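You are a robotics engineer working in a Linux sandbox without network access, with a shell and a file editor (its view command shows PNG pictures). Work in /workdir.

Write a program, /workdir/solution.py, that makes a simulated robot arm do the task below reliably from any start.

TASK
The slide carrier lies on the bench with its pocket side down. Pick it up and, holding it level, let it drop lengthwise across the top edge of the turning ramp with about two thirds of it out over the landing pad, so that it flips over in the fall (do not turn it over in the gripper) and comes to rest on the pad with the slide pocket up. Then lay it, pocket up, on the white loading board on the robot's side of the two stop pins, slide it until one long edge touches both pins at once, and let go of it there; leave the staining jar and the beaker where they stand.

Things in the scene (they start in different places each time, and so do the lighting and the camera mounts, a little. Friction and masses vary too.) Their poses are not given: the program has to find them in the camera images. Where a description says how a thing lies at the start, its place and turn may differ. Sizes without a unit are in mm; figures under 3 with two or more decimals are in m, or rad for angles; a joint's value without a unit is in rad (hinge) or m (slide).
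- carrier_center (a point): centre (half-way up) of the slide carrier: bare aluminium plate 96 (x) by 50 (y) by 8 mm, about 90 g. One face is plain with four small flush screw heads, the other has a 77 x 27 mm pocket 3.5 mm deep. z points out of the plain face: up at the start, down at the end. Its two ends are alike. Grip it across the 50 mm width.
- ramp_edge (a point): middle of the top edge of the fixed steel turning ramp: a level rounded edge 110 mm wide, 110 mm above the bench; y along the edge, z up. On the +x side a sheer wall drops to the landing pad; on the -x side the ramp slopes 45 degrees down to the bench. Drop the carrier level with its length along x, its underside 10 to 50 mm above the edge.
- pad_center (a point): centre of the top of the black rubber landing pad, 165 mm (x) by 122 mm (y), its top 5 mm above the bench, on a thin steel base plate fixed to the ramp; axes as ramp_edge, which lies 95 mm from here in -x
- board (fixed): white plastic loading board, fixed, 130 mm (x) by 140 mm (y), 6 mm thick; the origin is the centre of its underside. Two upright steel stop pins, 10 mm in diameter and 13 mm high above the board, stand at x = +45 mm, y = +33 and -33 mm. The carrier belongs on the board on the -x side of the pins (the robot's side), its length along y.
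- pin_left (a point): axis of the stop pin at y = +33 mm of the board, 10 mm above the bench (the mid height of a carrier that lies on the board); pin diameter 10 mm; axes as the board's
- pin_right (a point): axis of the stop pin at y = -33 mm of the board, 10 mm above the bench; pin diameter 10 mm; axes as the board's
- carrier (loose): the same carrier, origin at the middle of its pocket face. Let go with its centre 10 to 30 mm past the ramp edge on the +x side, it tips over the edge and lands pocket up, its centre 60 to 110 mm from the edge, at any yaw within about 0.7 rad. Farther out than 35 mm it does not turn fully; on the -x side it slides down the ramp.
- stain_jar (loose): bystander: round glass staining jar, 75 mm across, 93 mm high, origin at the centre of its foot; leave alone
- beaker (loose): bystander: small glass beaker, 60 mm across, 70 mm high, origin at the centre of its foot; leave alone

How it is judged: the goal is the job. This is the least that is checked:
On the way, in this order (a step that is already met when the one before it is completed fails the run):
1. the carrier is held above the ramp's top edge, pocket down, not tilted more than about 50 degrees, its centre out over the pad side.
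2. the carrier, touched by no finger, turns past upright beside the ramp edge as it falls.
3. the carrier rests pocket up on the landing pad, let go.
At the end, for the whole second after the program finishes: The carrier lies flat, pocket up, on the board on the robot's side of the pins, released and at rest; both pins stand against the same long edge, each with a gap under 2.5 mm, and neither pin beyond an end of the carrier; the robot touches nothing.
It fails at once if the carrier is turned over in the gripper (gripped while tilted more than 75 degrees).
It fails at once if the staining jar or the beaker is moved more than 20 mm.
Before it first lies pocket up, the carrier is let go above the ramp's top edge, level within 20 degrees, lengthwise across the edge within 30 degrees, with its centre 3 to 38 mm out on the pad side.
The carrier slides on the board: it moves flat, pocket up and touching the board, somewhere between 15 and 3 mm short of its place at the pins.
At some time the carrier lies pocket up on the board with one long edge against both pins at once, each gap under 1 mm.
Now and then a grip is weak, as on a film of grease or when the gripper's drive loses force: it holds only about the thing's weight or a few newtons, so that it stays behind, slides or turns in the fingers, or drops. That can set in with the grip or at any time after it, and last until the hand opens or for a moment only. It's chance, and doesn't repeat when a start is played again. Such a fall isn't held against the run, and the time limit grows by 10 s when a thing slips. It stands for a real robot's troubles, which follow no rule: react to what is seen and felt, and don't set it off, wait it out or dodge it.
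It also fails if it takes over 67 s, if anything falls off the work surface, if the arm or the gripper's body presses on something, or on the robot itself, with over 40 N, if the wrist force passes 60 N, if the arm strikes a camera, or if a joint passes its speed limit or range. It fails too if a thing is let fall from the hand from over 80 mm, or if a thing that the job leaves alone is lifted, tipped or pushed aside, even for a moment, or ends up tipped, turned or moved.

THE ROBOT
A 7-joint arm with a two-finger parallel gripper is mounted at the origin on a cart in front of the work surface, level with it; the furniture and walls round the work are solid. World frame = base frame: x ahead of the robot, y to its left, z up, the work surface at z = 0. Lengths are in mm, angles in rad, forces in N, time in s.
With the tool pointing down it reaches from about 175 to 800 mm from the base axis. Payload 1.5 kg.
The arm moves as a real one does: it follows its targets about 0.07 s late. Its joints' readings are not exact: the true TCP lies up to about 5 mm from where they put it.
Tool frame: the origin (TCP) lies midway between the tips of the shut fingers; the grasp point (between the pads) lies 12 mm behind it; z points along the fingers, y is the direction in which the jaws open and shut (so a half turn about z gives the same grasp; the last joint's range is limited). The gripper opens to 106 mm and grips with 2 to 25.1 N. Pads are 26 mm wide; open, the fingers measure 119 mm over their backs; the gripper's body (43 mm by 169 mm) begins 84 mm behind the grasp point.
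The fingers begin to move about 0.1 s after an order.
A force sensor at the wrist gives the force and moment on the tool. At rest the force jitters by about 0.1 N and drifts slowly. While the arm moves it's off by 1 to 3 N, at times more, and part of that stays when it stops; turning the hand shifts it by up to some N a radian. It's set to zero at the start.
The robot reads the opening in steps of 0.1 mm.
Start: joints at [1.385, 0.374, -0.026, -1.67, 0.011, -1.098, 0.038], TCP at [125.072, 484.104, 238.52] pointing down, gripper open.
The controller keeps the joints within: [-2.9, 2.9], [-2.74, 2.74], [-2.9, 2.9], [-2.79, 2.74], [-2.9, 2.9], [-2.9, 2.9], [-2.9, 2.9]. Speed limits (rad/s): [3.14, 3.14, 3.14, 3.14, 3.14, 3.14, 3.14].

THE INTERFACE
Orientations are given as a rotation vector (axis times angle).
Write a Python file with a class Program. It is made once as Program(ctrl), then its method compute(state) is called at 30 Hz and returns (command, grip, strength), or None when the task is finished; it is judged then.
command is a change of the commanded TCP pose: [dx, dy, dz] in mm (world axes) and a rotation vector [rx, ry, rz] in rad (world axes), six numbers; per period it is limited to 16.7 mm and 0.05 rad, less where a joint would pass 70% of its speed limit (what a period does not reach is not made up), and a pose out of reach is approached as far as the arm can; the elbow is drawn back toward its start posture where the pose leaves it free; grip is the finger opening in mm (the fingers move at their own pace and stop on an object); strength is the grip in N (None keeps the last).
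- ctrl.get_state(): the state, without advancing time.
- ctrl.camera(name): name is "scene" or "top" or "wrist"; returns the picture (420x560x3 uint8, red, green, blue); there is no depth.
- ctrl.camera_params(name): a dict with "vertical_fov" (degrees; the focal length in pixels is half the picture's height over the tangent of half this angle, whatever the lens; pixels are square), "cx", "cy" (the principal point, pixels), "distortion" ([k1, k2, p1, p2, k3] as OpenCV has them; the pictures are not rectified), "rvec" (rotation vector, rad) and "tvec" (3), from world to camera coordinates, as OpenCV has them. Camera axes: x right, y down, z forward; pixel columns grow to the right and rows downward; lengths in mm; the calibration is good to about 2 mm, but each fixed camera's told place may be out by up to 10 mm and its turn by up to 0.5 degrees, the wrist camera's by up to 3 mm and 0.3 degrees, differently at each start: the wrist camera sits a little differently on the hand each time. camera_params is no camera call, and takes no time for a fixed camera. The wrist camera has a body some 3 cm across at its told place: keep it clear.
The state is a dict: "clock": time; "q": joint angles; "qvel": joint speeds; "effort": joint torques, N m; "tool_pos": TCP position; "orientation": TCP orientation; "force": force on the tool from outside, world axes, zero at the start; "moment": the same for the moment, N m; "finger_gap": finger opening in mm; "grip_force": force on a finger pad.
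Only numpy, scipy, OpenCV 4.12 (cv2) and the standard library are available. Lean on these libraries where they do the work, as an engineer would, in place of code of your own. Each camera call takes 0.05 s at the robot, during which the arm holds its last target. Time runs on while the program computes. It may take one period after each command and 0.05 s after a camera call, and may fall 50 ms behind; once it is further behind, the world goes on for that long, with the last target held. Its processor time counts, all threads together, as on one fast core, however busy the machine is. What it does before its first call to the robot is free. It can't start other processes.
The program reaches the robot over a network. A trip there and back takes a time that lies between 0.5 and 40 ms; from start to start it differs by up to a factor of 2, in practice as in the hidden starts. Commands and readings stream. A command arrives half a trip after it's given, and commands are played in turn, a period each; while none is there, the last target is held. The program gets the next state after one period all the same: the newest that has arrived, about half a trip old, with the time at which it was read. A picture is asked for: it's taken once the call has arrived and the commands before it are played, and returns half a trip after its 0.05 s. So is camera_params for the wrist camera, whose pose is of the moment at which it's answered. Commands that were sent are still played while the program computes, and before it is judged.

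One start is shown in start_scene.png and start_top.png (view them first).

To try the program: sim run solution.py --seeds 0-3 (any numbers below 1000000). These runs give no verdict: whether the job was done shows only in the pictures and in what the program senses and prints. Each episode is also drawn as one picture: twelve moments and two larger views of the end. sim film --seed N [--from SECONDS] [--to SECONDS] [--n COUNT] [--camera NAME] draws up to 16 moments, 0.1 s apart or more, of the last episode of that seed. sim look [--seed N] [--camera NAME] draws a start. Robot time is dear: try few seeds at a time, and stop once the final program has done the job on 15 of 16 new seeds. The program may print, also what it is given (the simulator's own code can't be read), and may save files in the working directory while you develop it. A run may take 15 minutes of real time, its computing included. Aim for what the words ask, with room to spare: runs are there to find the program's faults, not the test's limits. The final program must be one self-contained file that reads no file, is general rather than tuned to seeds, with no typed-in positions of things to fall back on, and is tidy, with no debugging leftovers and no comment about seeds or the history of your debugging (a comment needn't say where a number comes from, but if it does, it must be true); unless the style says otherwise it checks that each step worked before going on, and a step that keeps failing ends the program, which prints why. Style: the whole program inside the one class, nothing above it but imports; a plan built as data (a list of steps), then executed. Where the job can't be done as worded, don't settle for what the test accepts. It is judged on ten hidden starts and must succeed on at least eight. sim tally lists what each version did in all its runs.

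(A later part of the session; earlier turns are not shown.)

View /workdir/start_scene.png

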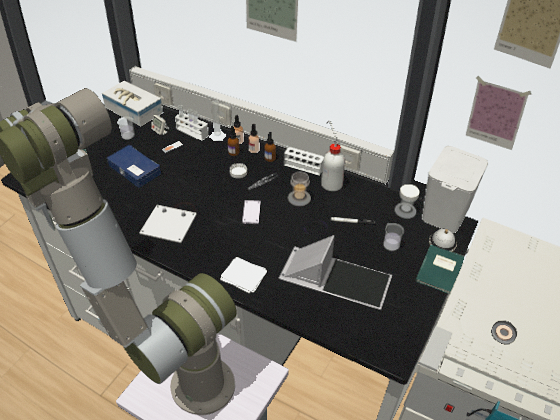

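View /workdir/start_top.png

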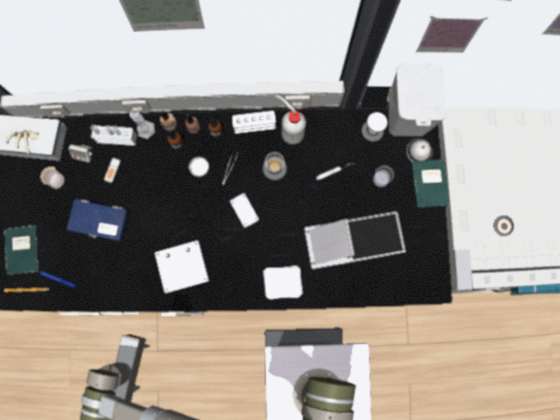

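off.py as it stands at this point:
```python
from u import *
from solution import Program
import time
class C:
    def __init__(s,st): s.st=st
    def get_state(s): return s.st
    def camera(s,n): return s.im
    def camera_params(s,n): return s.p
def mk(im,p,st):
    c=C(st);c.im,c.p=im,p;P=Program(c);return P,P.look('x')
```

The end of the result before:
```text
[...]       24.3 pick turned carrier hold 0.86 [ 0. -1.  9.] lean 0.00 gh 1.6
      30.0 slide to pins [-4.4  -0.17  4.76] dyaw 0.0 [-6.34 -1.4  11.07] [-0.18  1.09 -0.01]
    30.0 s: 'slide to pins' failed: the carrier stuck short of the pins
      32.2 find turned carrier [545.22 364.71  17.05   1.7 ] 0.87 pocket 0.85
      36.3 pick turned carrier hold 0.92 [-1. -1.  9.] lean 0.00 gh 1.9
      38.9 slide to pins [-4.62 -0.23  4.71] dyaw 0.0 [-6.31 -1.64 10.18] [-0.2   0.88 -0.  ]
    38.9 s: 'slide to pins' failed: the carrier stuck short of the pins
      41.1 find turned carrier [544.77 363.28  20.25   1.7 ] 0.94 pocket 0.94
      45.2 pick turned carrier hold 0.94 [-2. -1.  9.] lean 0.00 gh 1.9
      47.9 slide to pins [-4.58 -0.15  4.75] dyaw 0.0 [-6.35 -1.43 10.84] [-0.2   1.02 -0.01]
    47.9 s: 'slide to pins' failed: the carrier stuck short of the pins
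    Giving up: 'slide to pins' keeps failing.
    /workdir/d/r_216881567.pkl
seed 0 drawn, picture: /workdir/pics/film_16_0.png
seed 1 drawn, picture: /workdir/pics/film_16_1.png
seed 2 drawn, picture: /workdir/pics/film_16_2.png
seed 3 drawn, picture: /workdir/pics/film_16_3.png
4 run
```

```bash
cd /workdir; cat > t2.py <<'E'
from off import *
for f in ('d/r_216881567.pkl','d/r_216902544.pkl','d/r_216873223.pkl'):
    pics,log,B,M=pickle.load(open(f,'rb'))
    F=np.array([np.linalg.norm(l[1]['force']) for l in log]);print(f,F.max(),log[F.argmax()][0],log[F.argmax()][1]['clock'])
    i=[l[0] for l in log].index('slide to pins')
    for l in log[i-30:i-8:3]+log[i-8:i+22]: print(l[0][:8],round(l[1]['clock'],2),l[1]['tool_pos'],l[2][:3],l[1]['force'],l[1]['finger_gap'])
    for l in log[::30]: print(l[0][:10],round(l[1]['clock'],1),(l[1]['tool_pos']-l[2][:3]).round(1),end=';')
pics,log,B,M=pickle.load(open('d/r_216902544.pkl','rb'))
cv2.imwrite('m.png',np.hstack([p[1].astype('u1') for p in pics if p[0]=='measure ramp']))
E
python3 t2.py
```

View /workdir/m.png

```text
d/r_216881567.pkl 42.82909600809576 slide to pins 30.575
lay on b 28.57 [545.988 364.126  20.186] [544.301 364.084  17.3  ] [ 0.219 -0.147 -0.933] 49.776
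lay on b 28.68 [545.71  364.015  18.542] [544.301 364.084  15.95 ] [-0.617 -0.435 -1.228] 49.776
lay on b 28.77 [545.67  364.052  16.752] [544.301 364.084  14.6  ] [-0.016 -0.25  -0.511] 49.776
lay on b 28.88 [545.623 364.007  15.192] [544.301 364.084  13.25 ] [-0.111 -0.046 -0.932] 49.776
lay on b 28.98 [545.636 364.022  13.733] [544.301 364.084  11.9  ] [-0.206 -0.541 -0.874] 49.776
lay on b 29.07 [545.655 364.037  12.341] [544.301 364.084  10.55 ] [-0.363 -0.561 -1.023] 49.776
lay on b 29.18 [545.686 364.066  10.983] [544.301 364.084   9.2  ] [-0.401 -0.422 -0.968] 49.776
lay on b 29.27 [545.573 363.987   9.573] [544.301 364.084   7.85 ] [-0.167 -0.638 -0.457] 49.776
lay on b 29.31 [545.496 363.938   9.062] [544.301 364.084   7.4  ] [-0.363 -0.272 -0.174] 49.776
lay on b 29.34 [545.452 363.919   8.569] [544.301 364.084   6.95 ] [-0.17  -1.048 -0.424] 49.776
lay on b 29.38 [545.431 363.911   8.098] [544.301 364.084   6.5  ] [-0.308 -0.428 -0.343] 49.776
lay on b 29.41 [545.445 363.898   7.859] [544.301 364.084   6.05 ] [-1.127 -0.805  2.414] 49.776
lay on b 29.44 [545.851 364.13    7.807] [544.301 364.084   5.6  ] [ 0.089 -0.064  0.937] 49.776
lay on b 29.48 [545.851 364.149   7.774] [544.301 364.084   5.6  ] [-1.796 -0.492  5.934] 49.776
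lay on b 29.51 [545.854 364.145   7.774] [544.301 364.084   5.6  ] [-1.957 -0.791  5.483] 49.776
lay on b 29.54 [545.85  364.157   7.769] [544.301 364.084   5.6  ] [-2.559 -1.025  7.587] 49.776
slide to 29.57 [545.851 364.158   7.766] [544.698 364.136   5.7  ] [-2.557 -0.917  7.445] 49.776
slide to 29.61 [545.855 364.152   7.764] [545.094 364.188   5.8  ] [-2.479 -0.918  7.507] 49.776
slide to 29.64 [545.853 364.151   7.765] [545.491 364.241   5.9  ] [-2.443 -0.836  7.391] 49.776
slide to 29.68 [545.854 364.147   7.767] [545.888 364.293   6.   ] [-2.652 -0.924  8.116] 49.776
slide to 29.71 [545.862 364.146   7.781] [546.284 364.346   6.1  ] [-2.931 -1.169  8.343] 49.776
slide to 29.74 [545.862 364.145   7.792] [546.681 364.398   6.2  ] [-3.236 -1.241  8.398] 49.776
slide to 29.77 [545.867 364.135   7.817] [547.077 364.45    6.3  ] [-3.578 -1.296  8.506] 49.776
slide to 29.81 [545.872 364.137   7.835] [547.474 364.503   6.4  ] [-4.089 -1.662  8.64 ] 49.776
slide to 29.84 [545.876 364.14    7.855] [547.87  364.555   6.5  ] [-4.368 -1.831  8.933] 49.776
slide to 29.88 [545.881 364.131   7.877] [548.267 364.608   6.6  ] [-4.748 -1.884  9.249] 49.776
slide to 29.91 [545.889 364.124   7.904] [548.663 364.66    6.7  ] [-4.857 -1.963  9.531] 49.776
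slide to 29.94 [545.893 364.123   7.927] [548.987 364.703   6.8  ] [-5.514 -1.945  9.804] 49.776
slide to 29.98 [545.897 364.119   7.948] [549.225 364.734   6.9  ] [-6.23  -2.016  9.957] 49.776
slide to 30.01 [545.903 364.115   7.969] [549.421 364.76    7.   ] [-6.585 -1.994 10.083] 49.776
slide to 30.04 [545.911 364.121   7.992] [549.421 364.76    7.   ] [-6.721 -1.865 10.218] 49.776
slide to 30.07 [545.911 364.114   8.005] [549.421 364.76    7.   ] [-7.07  -1.964 10.097] 49.776
slide to 30.11 [545.917 364.111   8.02 ] [549.421 364.76    7.   ] [-7.093 -2.048 10.331] 49.776
slide to 30.14 [545.92  364.114   8.028] [549.421 364.76    7.   ] [-7.088 -2.161 10.248] 49.776
slide to 30.18 [545.208 364.008   8.066] [549.421 364.76    7.   ] [-10.161  -2.635  14.642] 51.306
slide to 30.21 [543.006 363.746   8.242] [549.421 364.76    7.   ] [-14.409  -3.303  16.757] 55.794
slide to 30.24 [540.121 363.399   8.513] [549.421 364.76    7.   ] [-19.86   -4.965  24.602] 61.71
slide to 30.27 [536.999 363.011   8.862] [549.421 364.76    7.   ] [-25.375  -6.216  28.354] 68.136
survey 0.0 [0. 0. 0.];measure bo 2.5 [-41.3  16.8  11. ];measure bo 3.5 [ 0.9 -0.9 -0.5];measure ra 4.7 [ 2.2 13.5 -0.8];measure ra 5.7 [ 3.4 21.1 -1.1];measure ra 6.7 [ 2.  15.5 -0.5];measure ra 7.7 [0.9 0.3 0.4];find carri 8.9 [  8.5 -26.6   4.9];find carri 9.9 [  5.6 -13.3   4.5];pick carri 11.0 [-6.2 -1.8  0.1];pick carri 12.0 [ 0.5 -0.5 -0.1];pick carri 13.0 [ 1.1 -0.2  1.6];pick carri 14.0 [ 1.1 -0.2 -0.6];pick carri 15.0 [  1.3  -0.1 -16.8];hold over  16.1 [-1.9 22.6  0.7];hold over  17.1 [-2.5 16.7 -0.8];drop 18.2 [ 1.2 -0.3  0.3];find landi 19.2 [ 4.8 17.7 -0.2];pick turne 20.5 [ 2.6 12.9 -0.4];pick turne 21.5 [ 1.7 -0.1  1.5];pick turne 22.5 [ 1.1 -0.3  1.6];pick turne 23.5 [ 0.5 -0.1 -6.7];lay on boa 24.5 [ 0.2 -5.7 -0. ];lay on boa 25.5 [ -0.7 -28.6   0.6];lay on boa 26.5 [ -2.2 -24.9   0.2];lay on boa 27.5 [ 1.  -0.2 11.8];lay on boa 28.5 [ 1.3 -0.2  2.4];lay on boa 29.5 [1.5 0.1 2.2];slide to p 30.5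 [-16.1  -2.2   2.3];find turne 31.5 [ 0.9 -6.5 -1.2];pick turne 32.7 [1.3 6.5 1.1];pick turne 33.7 [ 1.5 -0.   2.8];pick turne 34.7 [1.6 0.1 2.5];pick turne 35.7 [ -0.9  -1.7 -29.4];lay on boa 36.8 [ 1.9  0.3 30.9];lay on boa 37.8 [1.6 0.1 2.3];slide to p 38.8 [-1.4 -0.4  1.5];slide to p 39.8 [ -1.6  -3.6 -38. ];find turne 40.8 [ 1.5  0.6 21.3];pick turne 41.9 [ 0.7  0.7 17.6];pick turne 42.9 [1.6 0.1 2. ];pick turne 43.9 [ 1.5  0.1 -0.6];pick turne 44.9 [ 1.  -0.5 -9.1];lay on boa 46.0 [-0.5 -0.6 -1.2];lay on boa 47.0 [ 1.1 -0.2  1.6];d/r_216902544.pkl 48.23482124815175 slide to pins 53.0167
lay on b 51.12 [486.554 260.982  20.004] [484.951 260.751  17.3  ] [-1.282  1.217 -0.797] 49.776
lay on b 51.22 [486.455 260.874  18.417] [484.951 260.751  15.95 ] [-0.99   1.456 -1.347] 49.776
lay on b 51.32 [486.163 260.675  16.617] [484.951 260.751  14.6  ] [-1.112  1.628 -0.689] 49.776
lay on b 51.42 [486.139 260.614  15.067] [484.951 260.751  13.25 ] [-0.844  1.195 -0.577] 49.776
lay on b 51.52 [486.079 260.565  13.586] [484.951 260.751  11.9  ] [-1.097  0.759 -0.548] 49.776
lay on b 51.62 [486.055 260.55   12.174] [484.951 260.751  10.55 ] [-1.454  1.137 -0.554] 49.776
lay on b 51.72 [486.044 260.538  10.794] [484.951 260.751   9.2  ] [-1.167  1.306 -0.775] 49.776
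lay on b 51.82 [486.031 260.529   9.423] [484.951 260.751   7.85 ] [-1.022  1.011 -0.705] 49.776
lay on b 51.85 [486.031 260.533   8.972] [484.951 260.751   7.4  ] [-0.854  0.876 -0.204] 49.776
lay on b 51.88 [486.036 260.526   8.521] [484.951 260.751   6.95 ] [-1.169  1.128 -0.298] 49.776
lay on b 51.92 [486.029 260.526   8.068] [484.951 260.751   6.5  ] [-1.254  0.917 -0.513] 49.776
lay on b 51.95 [486.034 260.512   7.643] [484.951 260.751   6.05 ] [-2.077  1.009  2.228] 49.776
lay on b 51.98 [486.405 260.674   7.67 ] [484.951 260.751   5.6  ] [-1.138  1.415  0.748] 49.776
lay on b 52.02 [486.544 260.706   7.611] [484.951 260.751   5.6  ] [-2.918  0.499  4.905] 49.776
lay on b 52.05 [486.538 260.71    7.587] [484.951 260.751   5.6  ] [-3.285  1.056  7.093] 49.776
lay on b 52.08 [486.544 260.713   7.583] [484.951 260.751   5.6  ] [-4.148  0.524  9.784] 49.776
slide to 52.12 [486.539 260.708   7.578] [485.347 260.808   5.7  ] [-3.983  0.718  9.164] 49.776
slide to 52.15 [486.544 260.711   7.581] [485.743 260.865   5.8  ] [-4.098  0.767  9.532] 49.776
slide to 52.18 [486.547 260.707   7.584] [486.139 260.922   5.9  ] [-3.979  0.586  9.629] 49.776
slide to 52.22 [486.536 260.709   7.578] [486.535 260.979   6.   ] [-4.324  0.783  9.88 ] 49.776
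slide to 52.25 [486.544 260.709   7.586] [486.931 261.036   6.1  ] [-4.515  1.13  10.142] 49.776
slide to 52.28 [486.543 260.705   7.603] [487.327 261.093   6.2  ] [-4.786  0.905 10.511] 49.776
slide to 52.32 [486.538 260.699   7.621] [487.723 261.15    6.3  ] [-5.037  0.943 10.428] 49.776
slide to 52.35 [486.549 260.7     7.647] [488.118 261.207   6.4  ] [-5.334  1.053 10.729] 49.776
slide to 52.38 [486.558 260.699   7.672] [488.497 261.262   6.5  ] [-5.772  0.874 10.997] 49.776
slide to 52.42 [486.56  260.698   7.697] [488.823 261.309   6.6  ] [-6.223  0.874 11.131] 49.776
slide to 52.45 [486.57  260.696   7.716] [489.097 261.348   6.7  ] [-6.666  0.897 11.385] 49.776
slide to 52.48 [486.571 260.694   7.737] [489.327 261.381   6.8  ] [-7.033  0.827 11.331] 49.776
slide to 52.52 [486.572 260.69    7.753] [489.524 261.41    6.9  ] [-7.293  0.706 11.612] 49.776
slide to 52.55 [486.581 260.692   7.775] [489.718 261.438   7.   ] [-7.302  0.61  11.602] 49.776
slide to 52.58 [486.578 260.688   7.787] [489.718 261.438   7.   ] [-7.703  0.506 11.263] 49.776
slide to 52.62 [486.586 260.685   7.802] [489.718 261.438   7.   ] [-7.676  0.458 11.236] 49.776
slide to 52.65 [486.583 260.691   7.807] [489.718 261.438   7.   ] [-7.822  0.495 11.272] 49.776
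slide to 52.68 [486.58  260.69    7.814] [489.718 261.438   7.   ] [-7.93   0.575 11.259] 49.776
slide to 52.72 [485.893 260.565   7.846] [489.718 261.438   7.   ] [-11.849   1.009  16.948] 51.306
slide to 52.75 [483.709 260.235   8.022] [489.718 261.438   7.   ] [-15.125   0.985  19.613] 55.794
slide to 52.78 [480.827 259.819   8.287] [489.718 261.438   7.   ] [-20.939  -0.445  27.744] 61.71
slide to 52.82 [477.719 259.354   8.638] [489.718 261.438   7.   ] [-25.364  -0.596  34.024] 68.136
survey 0.0 [0. 0. 0.];measure bo 2.4 [-36.   27.3  12.8];measure bo 3.4 [0.7 0.6 0.1];measure ra 4.6 [ 1.9 14.5 -1.2];measure ra 5.6 [ 1.4 20.4 -1.5];measure ra 6.6 [ 1.  12.9 -1.1];survey 7.7 [ 1.7 -1.   0.5];survey 8.7 [ 15.  -30.1  -0.5];survey 9.7 [ 17.3 -35.2  -0.1];survey 10.7 [  6.3 -11.3   0.5];measure bo 13.2 [-31.3  23.6   9.4];measure bo 14.2 [-5.   3.   0.6];measure ra 15.4 [ 1.6 12.  -1. ];measure ra 16.4 [ 1.9 21.1 -1.5];measure ra 17.4 [ 1.6 16.6 -1.4];measure ra 18.4 [ 0.7  0.8 -0.4];survey 19.6 [ 12.4 -24.8  -0.6];survey 20.6 [ 19. -36.  -0.];survey 21.6 [  9.8 -18.9   0.3];measure bo 24.0 [-19.6  14.9   5.6];measure bo 25.0 [-21.3  15.1   5.6];measure ra 26.2 [ 1.8  7.8 -0.7];measure ra 27.2 [ 2.5 20.  -1.6];measure ra 28.2 [ 1.6 18.9 -1.5];measure ra 29.2 [ 1.   5.6 -0.3];find carri 30.4 [ -0.2 -15.6   2.8];find carri 31.4 [ -0.1 -21.8   4.5];find carri 32.4 [ 4.5  0.1 24.1];pick carri 33.5 [ 4.1  0.6 23.3];pick carri 34.5 [ 1.1 -0.2  1.7];pick carri 35.5 [ 1.1 -0.2  1.6];pick carri 36.5 [ -1.2  -0.5 -22.1];hold over  37.6 [3.2 8.6 0.4];hold over  38.6 [ 4.9 23.9  0.3];hold over  39.6 [0.8 2.2 0.1];drop 40.7 [ 1.  -0.3  0.2];find turne 41.8 [-5.2  4.3  0.2];pick turne 43.0 [ 0.   6.2 -0.6];pick turne 44.0 [ 1.5 -0.6  0.5];pick turne 45.0 [ 1.1 -0.3  1.6];pick turne 46.0 [ 0.4 -0.3 -1.3];lay on boa 47.0 [ 0.7 -2.4 -0.1];lay on boa 48.0 [  2.2 -27.6   1. ];lay on boa 49.0 [  0.9 -26.4   1.6];lay on boa 50.0 [ 0.8 -0.5  3.3];lay on boa 51.0 [1.5 0.1 1.8];lay on boa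 52.0 [ 1.6 -0.   2. ];slide to p 53.0 [-15.6  -2.6   2.1];find turne 54.0 [  4.5 -17.8  -0.7];pick turne 55.2 [-2.  16.   0.3];pick turne 56.2 [1.5 0.4 2.7];pick turne 57.2 [ 1.2 -0.2  2. ];pick turne 58.2 [ -0.8  -1.5 -29.2];lay on boa 59.2 [ 3.   0.4 30. ];lay on boa 60.2 [ 1.3 -0.   2.2];slide to p 61.2 [-0.7 -0.4  1.1];slide to p 62.2 [-0.3 -0.5 -0. ];slide to p 63.2 [-3.3 -0.9 -0.4];let go 64.2 [2.  0.  0.3];inspect 65.2 [ 1.7 -1.2 -0.3];d/r_216873223.pkl 12.69098813415658 pick turned carrier 21.125
lay on b 27.43 [408.325 440.311  19.971] [406.806 440.022  17.3  ] [-0.702  0.16  -0.733] 49.776
lay on b 27.52 [407.848 439.825  17.901] [406.806 440.022  15.95 ] [-0.184 -0.208 -0.787] 49.776
lay on b 27.62 [407.891 439.871  16.362] [406.806 440.022  14.6  ] [-0.006 -0.333 -1.015] 49.776
lay on b 27.73 [407.833 439.868  14.897] [406.806 440.022  13.25 ] [ 0.13   0.317 -0.544] 49.776
lay on b 27.82 [407.823 439.854  13.497] [406.806 440.022  11.9  ] [-0.383 -0.183 -0.896] 49.776
lay on b 27.93 [407.82  439.849  12.118] [406.806 440.022  10.55 ] [-0.087  0.08  -0.997] 49.776
lay on b 28.02 [407.814 439.84   10.75 ] [406.806 440.022   9.2  ] [ 0.063 -0.113 -0.691] 49.776
lay on b 28.12 [407.812 439.846   9.395] [406.806 440.022   7.85 ] [-0.191 -0.04  -0.694] 49.776
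lay on b 28.16 [407.815 439.845   8.941] [406.806 440.022   7.4  ] [-0.25  -0.309 -1.01 ] 49.776
lay on b 28.19 [407.824 439.835   8.494] [406.806 440.022   6.95 ] [-0.043 -0.033 -0.677] 49.776
lay on b 28.23 [407.821 439.841   8.048] [406.806 440.022   6.5  ] [ 0.475 -0.278 -0.356] 49.776
lay on b 28.26 [407.836 439.85    7.739] [406.806 440.022   6.5  ] [-0.82  -0.072  3.896] 49.776
lay on b 28.29 [408.067 440.01    7.752] [406.806 440.022   6.05 ] [-0.297 -0.237  1.946] 49.776
lay on b 28.32 [408.13  440.032   7.709] [406.806 440.022   6.05 ] [-1.386 -0.948  4.797] 49.776
lay on b 28.36 [408.351 440.149   7.701] [406.806 440.022   6.05 ] [-1.021 -0.558  4.87 ] 49.776
lay on b 28.39 [408.503 440.229   7.684] [406.806 440.022   6.05 ] [-1.167 -0.616  6.294] 49.776
slide to 28.43 [408.58  440.273   7.677] [407.205 440.007   6.15 ] [-1.229 -0.67   6.574] 49.776
slide to 28.46 [408.581 440.277   7.68 ] [407.605 439.993   6.25 ] [-1.318 -0.719  6.475] 49.776
slide to 28.49 [408.583 440.27    7.685] [408.005 439.978   6.35 ] [-1.533 -0.732  6.35 ] 49.776
slide to 28.52 [408.723 440.351   7.694] [408.405 439.963   6.45 ] [-1.277 -0.725  5.933] 49.776
slide to 28.56 [409.189 440.622   7.696] [408.804 439.949   6.55 ] [-0.944 -0.574  5.505] 49.776
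slide to 28.59 [409.67  440.801   7.701] [409.204 439.934   6.643] [-0.951 -0.254  4.445] 49.776
slide to 28.62 [410.047 440.847   7.719] [409.604 439.919   6.729] [-0.834 -0.041  4.244] 49.776
slide to 28.66 [410.324 440.847   7.715] [410.004 439.904   6.82 ] [-0.697 -0.215  4.396] 49.776
slide to 28.69 [410.584 440.845   7.726] [410.403 439.89    6.917] [-0.817  0.124  4.607] 49.776
slide to 28.73 [410.883 440.826   7.733] [410.803 439.875   7.017] [-0.708  0.093  4.898] 49.776
slide to 28.76 [411.228 440.785   7.731] [411.203 439.86    7.117] [-1.027  0.299  4.666] 49.776
slide to 28.79 [411.626 440.713   7.742] [411.602 439.846   7.217] [-0.988  0.51   4.993] 49.776
slide to 28.82 [412.019 440.621   7.746] [412.002 439.831   7.317] [-0.874  0.271  4.904] 49.776
slide to 28.86 [412.401 440.502   7.75 ] [412.402 439.816   7.417] [-1.021  0.55   4.721] 49.776
slide to 28.89 [412.765 440.388   7.758] [412.802 439.801   7.508] [-1.026  0.637  4.408] 49.776
slide to 28.93 [413.12  440.256   7.761] [413.201 439.787   7.598] [-1.22   0.681  4.351] 49.776
slide to 28.96 [413.482 440.125   7.768] [413.601 439.772   7.689] [-1.182  0.367  4.41 ] 49.776
slide to 28.99 [413.845 439.992   7.78 ] [414.001 439.757   7.786] [-0.808  0.573  4.573] 49.776
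slide to 29.02 [414.212 439.854   7.782] [414.401 439.743   7.86 ] [-1.028  0.32   3.835] 49.776
slide to 29.06 [414.591 439.717   7.793] [414.8   439.728   7.931] [-0.871 -0.055  3.74 ] 49.776
slide to 29.09 [414.963 439.579   7.798] [415.2   439.713   7.989] [-0.9    0.098  3.285] 49.776
slide to 29.12 [415.334 439.45    7.804] [415.6   439.699   8.039] [-0.769  0.077  3.025] 49.776
survey 0.0 [0. 0. 0.];measure bo 2.5 [-36.1  10.2  13.6];measure ra 3.7 [-0.4  7.5 -0.4];measure ra 4.7 [-2.8 20.2 -1.3];measure ra 5.7 [-3.4 19.7 -1.1];measure ra 6.7 [-0.9  5.9  0.1];find carri 7.8 [  9.3 -29.5   5. ];find carri 8.8 [ 2.7 -9.2  1.8];pick carri 10.0 [-10.3   8.6   0.9];pick carri 11.0 [ 1.2 -0.   2.4];pick carri 12.0 [ 1.1 -0.2  1.6];pick carri 13.0 [ 0.6 -0.4 -0.5];pick carri 14.0 [ 0.7 -0.5  0.9];hold over  15.1 [-5.5 29.6  0.4];drop 16.1 [1.4 0.1 0.3];drop 17.1 [ 1.1 -0.3  0.2];pick turne 18.4 [ 2.2  3.3 -0.1];pick turne 19.4 [ 0.5  1.  -1.1];pick turne 20.4 [ 1.1 -0.3  1.6];pick turne 21.4 [ 1.1 -0.3 -0.5];pick turne 22.4 [ 0.5 -0.7  1.3];lay on boa 23.5 [  3.8 -18.2   0.5];lay on boa 24.5 [  5.  -26.9   1.2];lay on boa 25.5 [  2.8 -18.2   0.4];lay on boa 26.5 [ 3.   1.3 25.4];lay on boa 27.5 [ 1.1 -0.1  2.1];slide to p 28.5 [0.6 0.3 1.3];slide to p 29.5 [-0.4 -0.7 -0.4];let go 30.5 [-3.6 -0.2 -1.1];let go 31.5 [ -1.   -2.  -23.3];
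```

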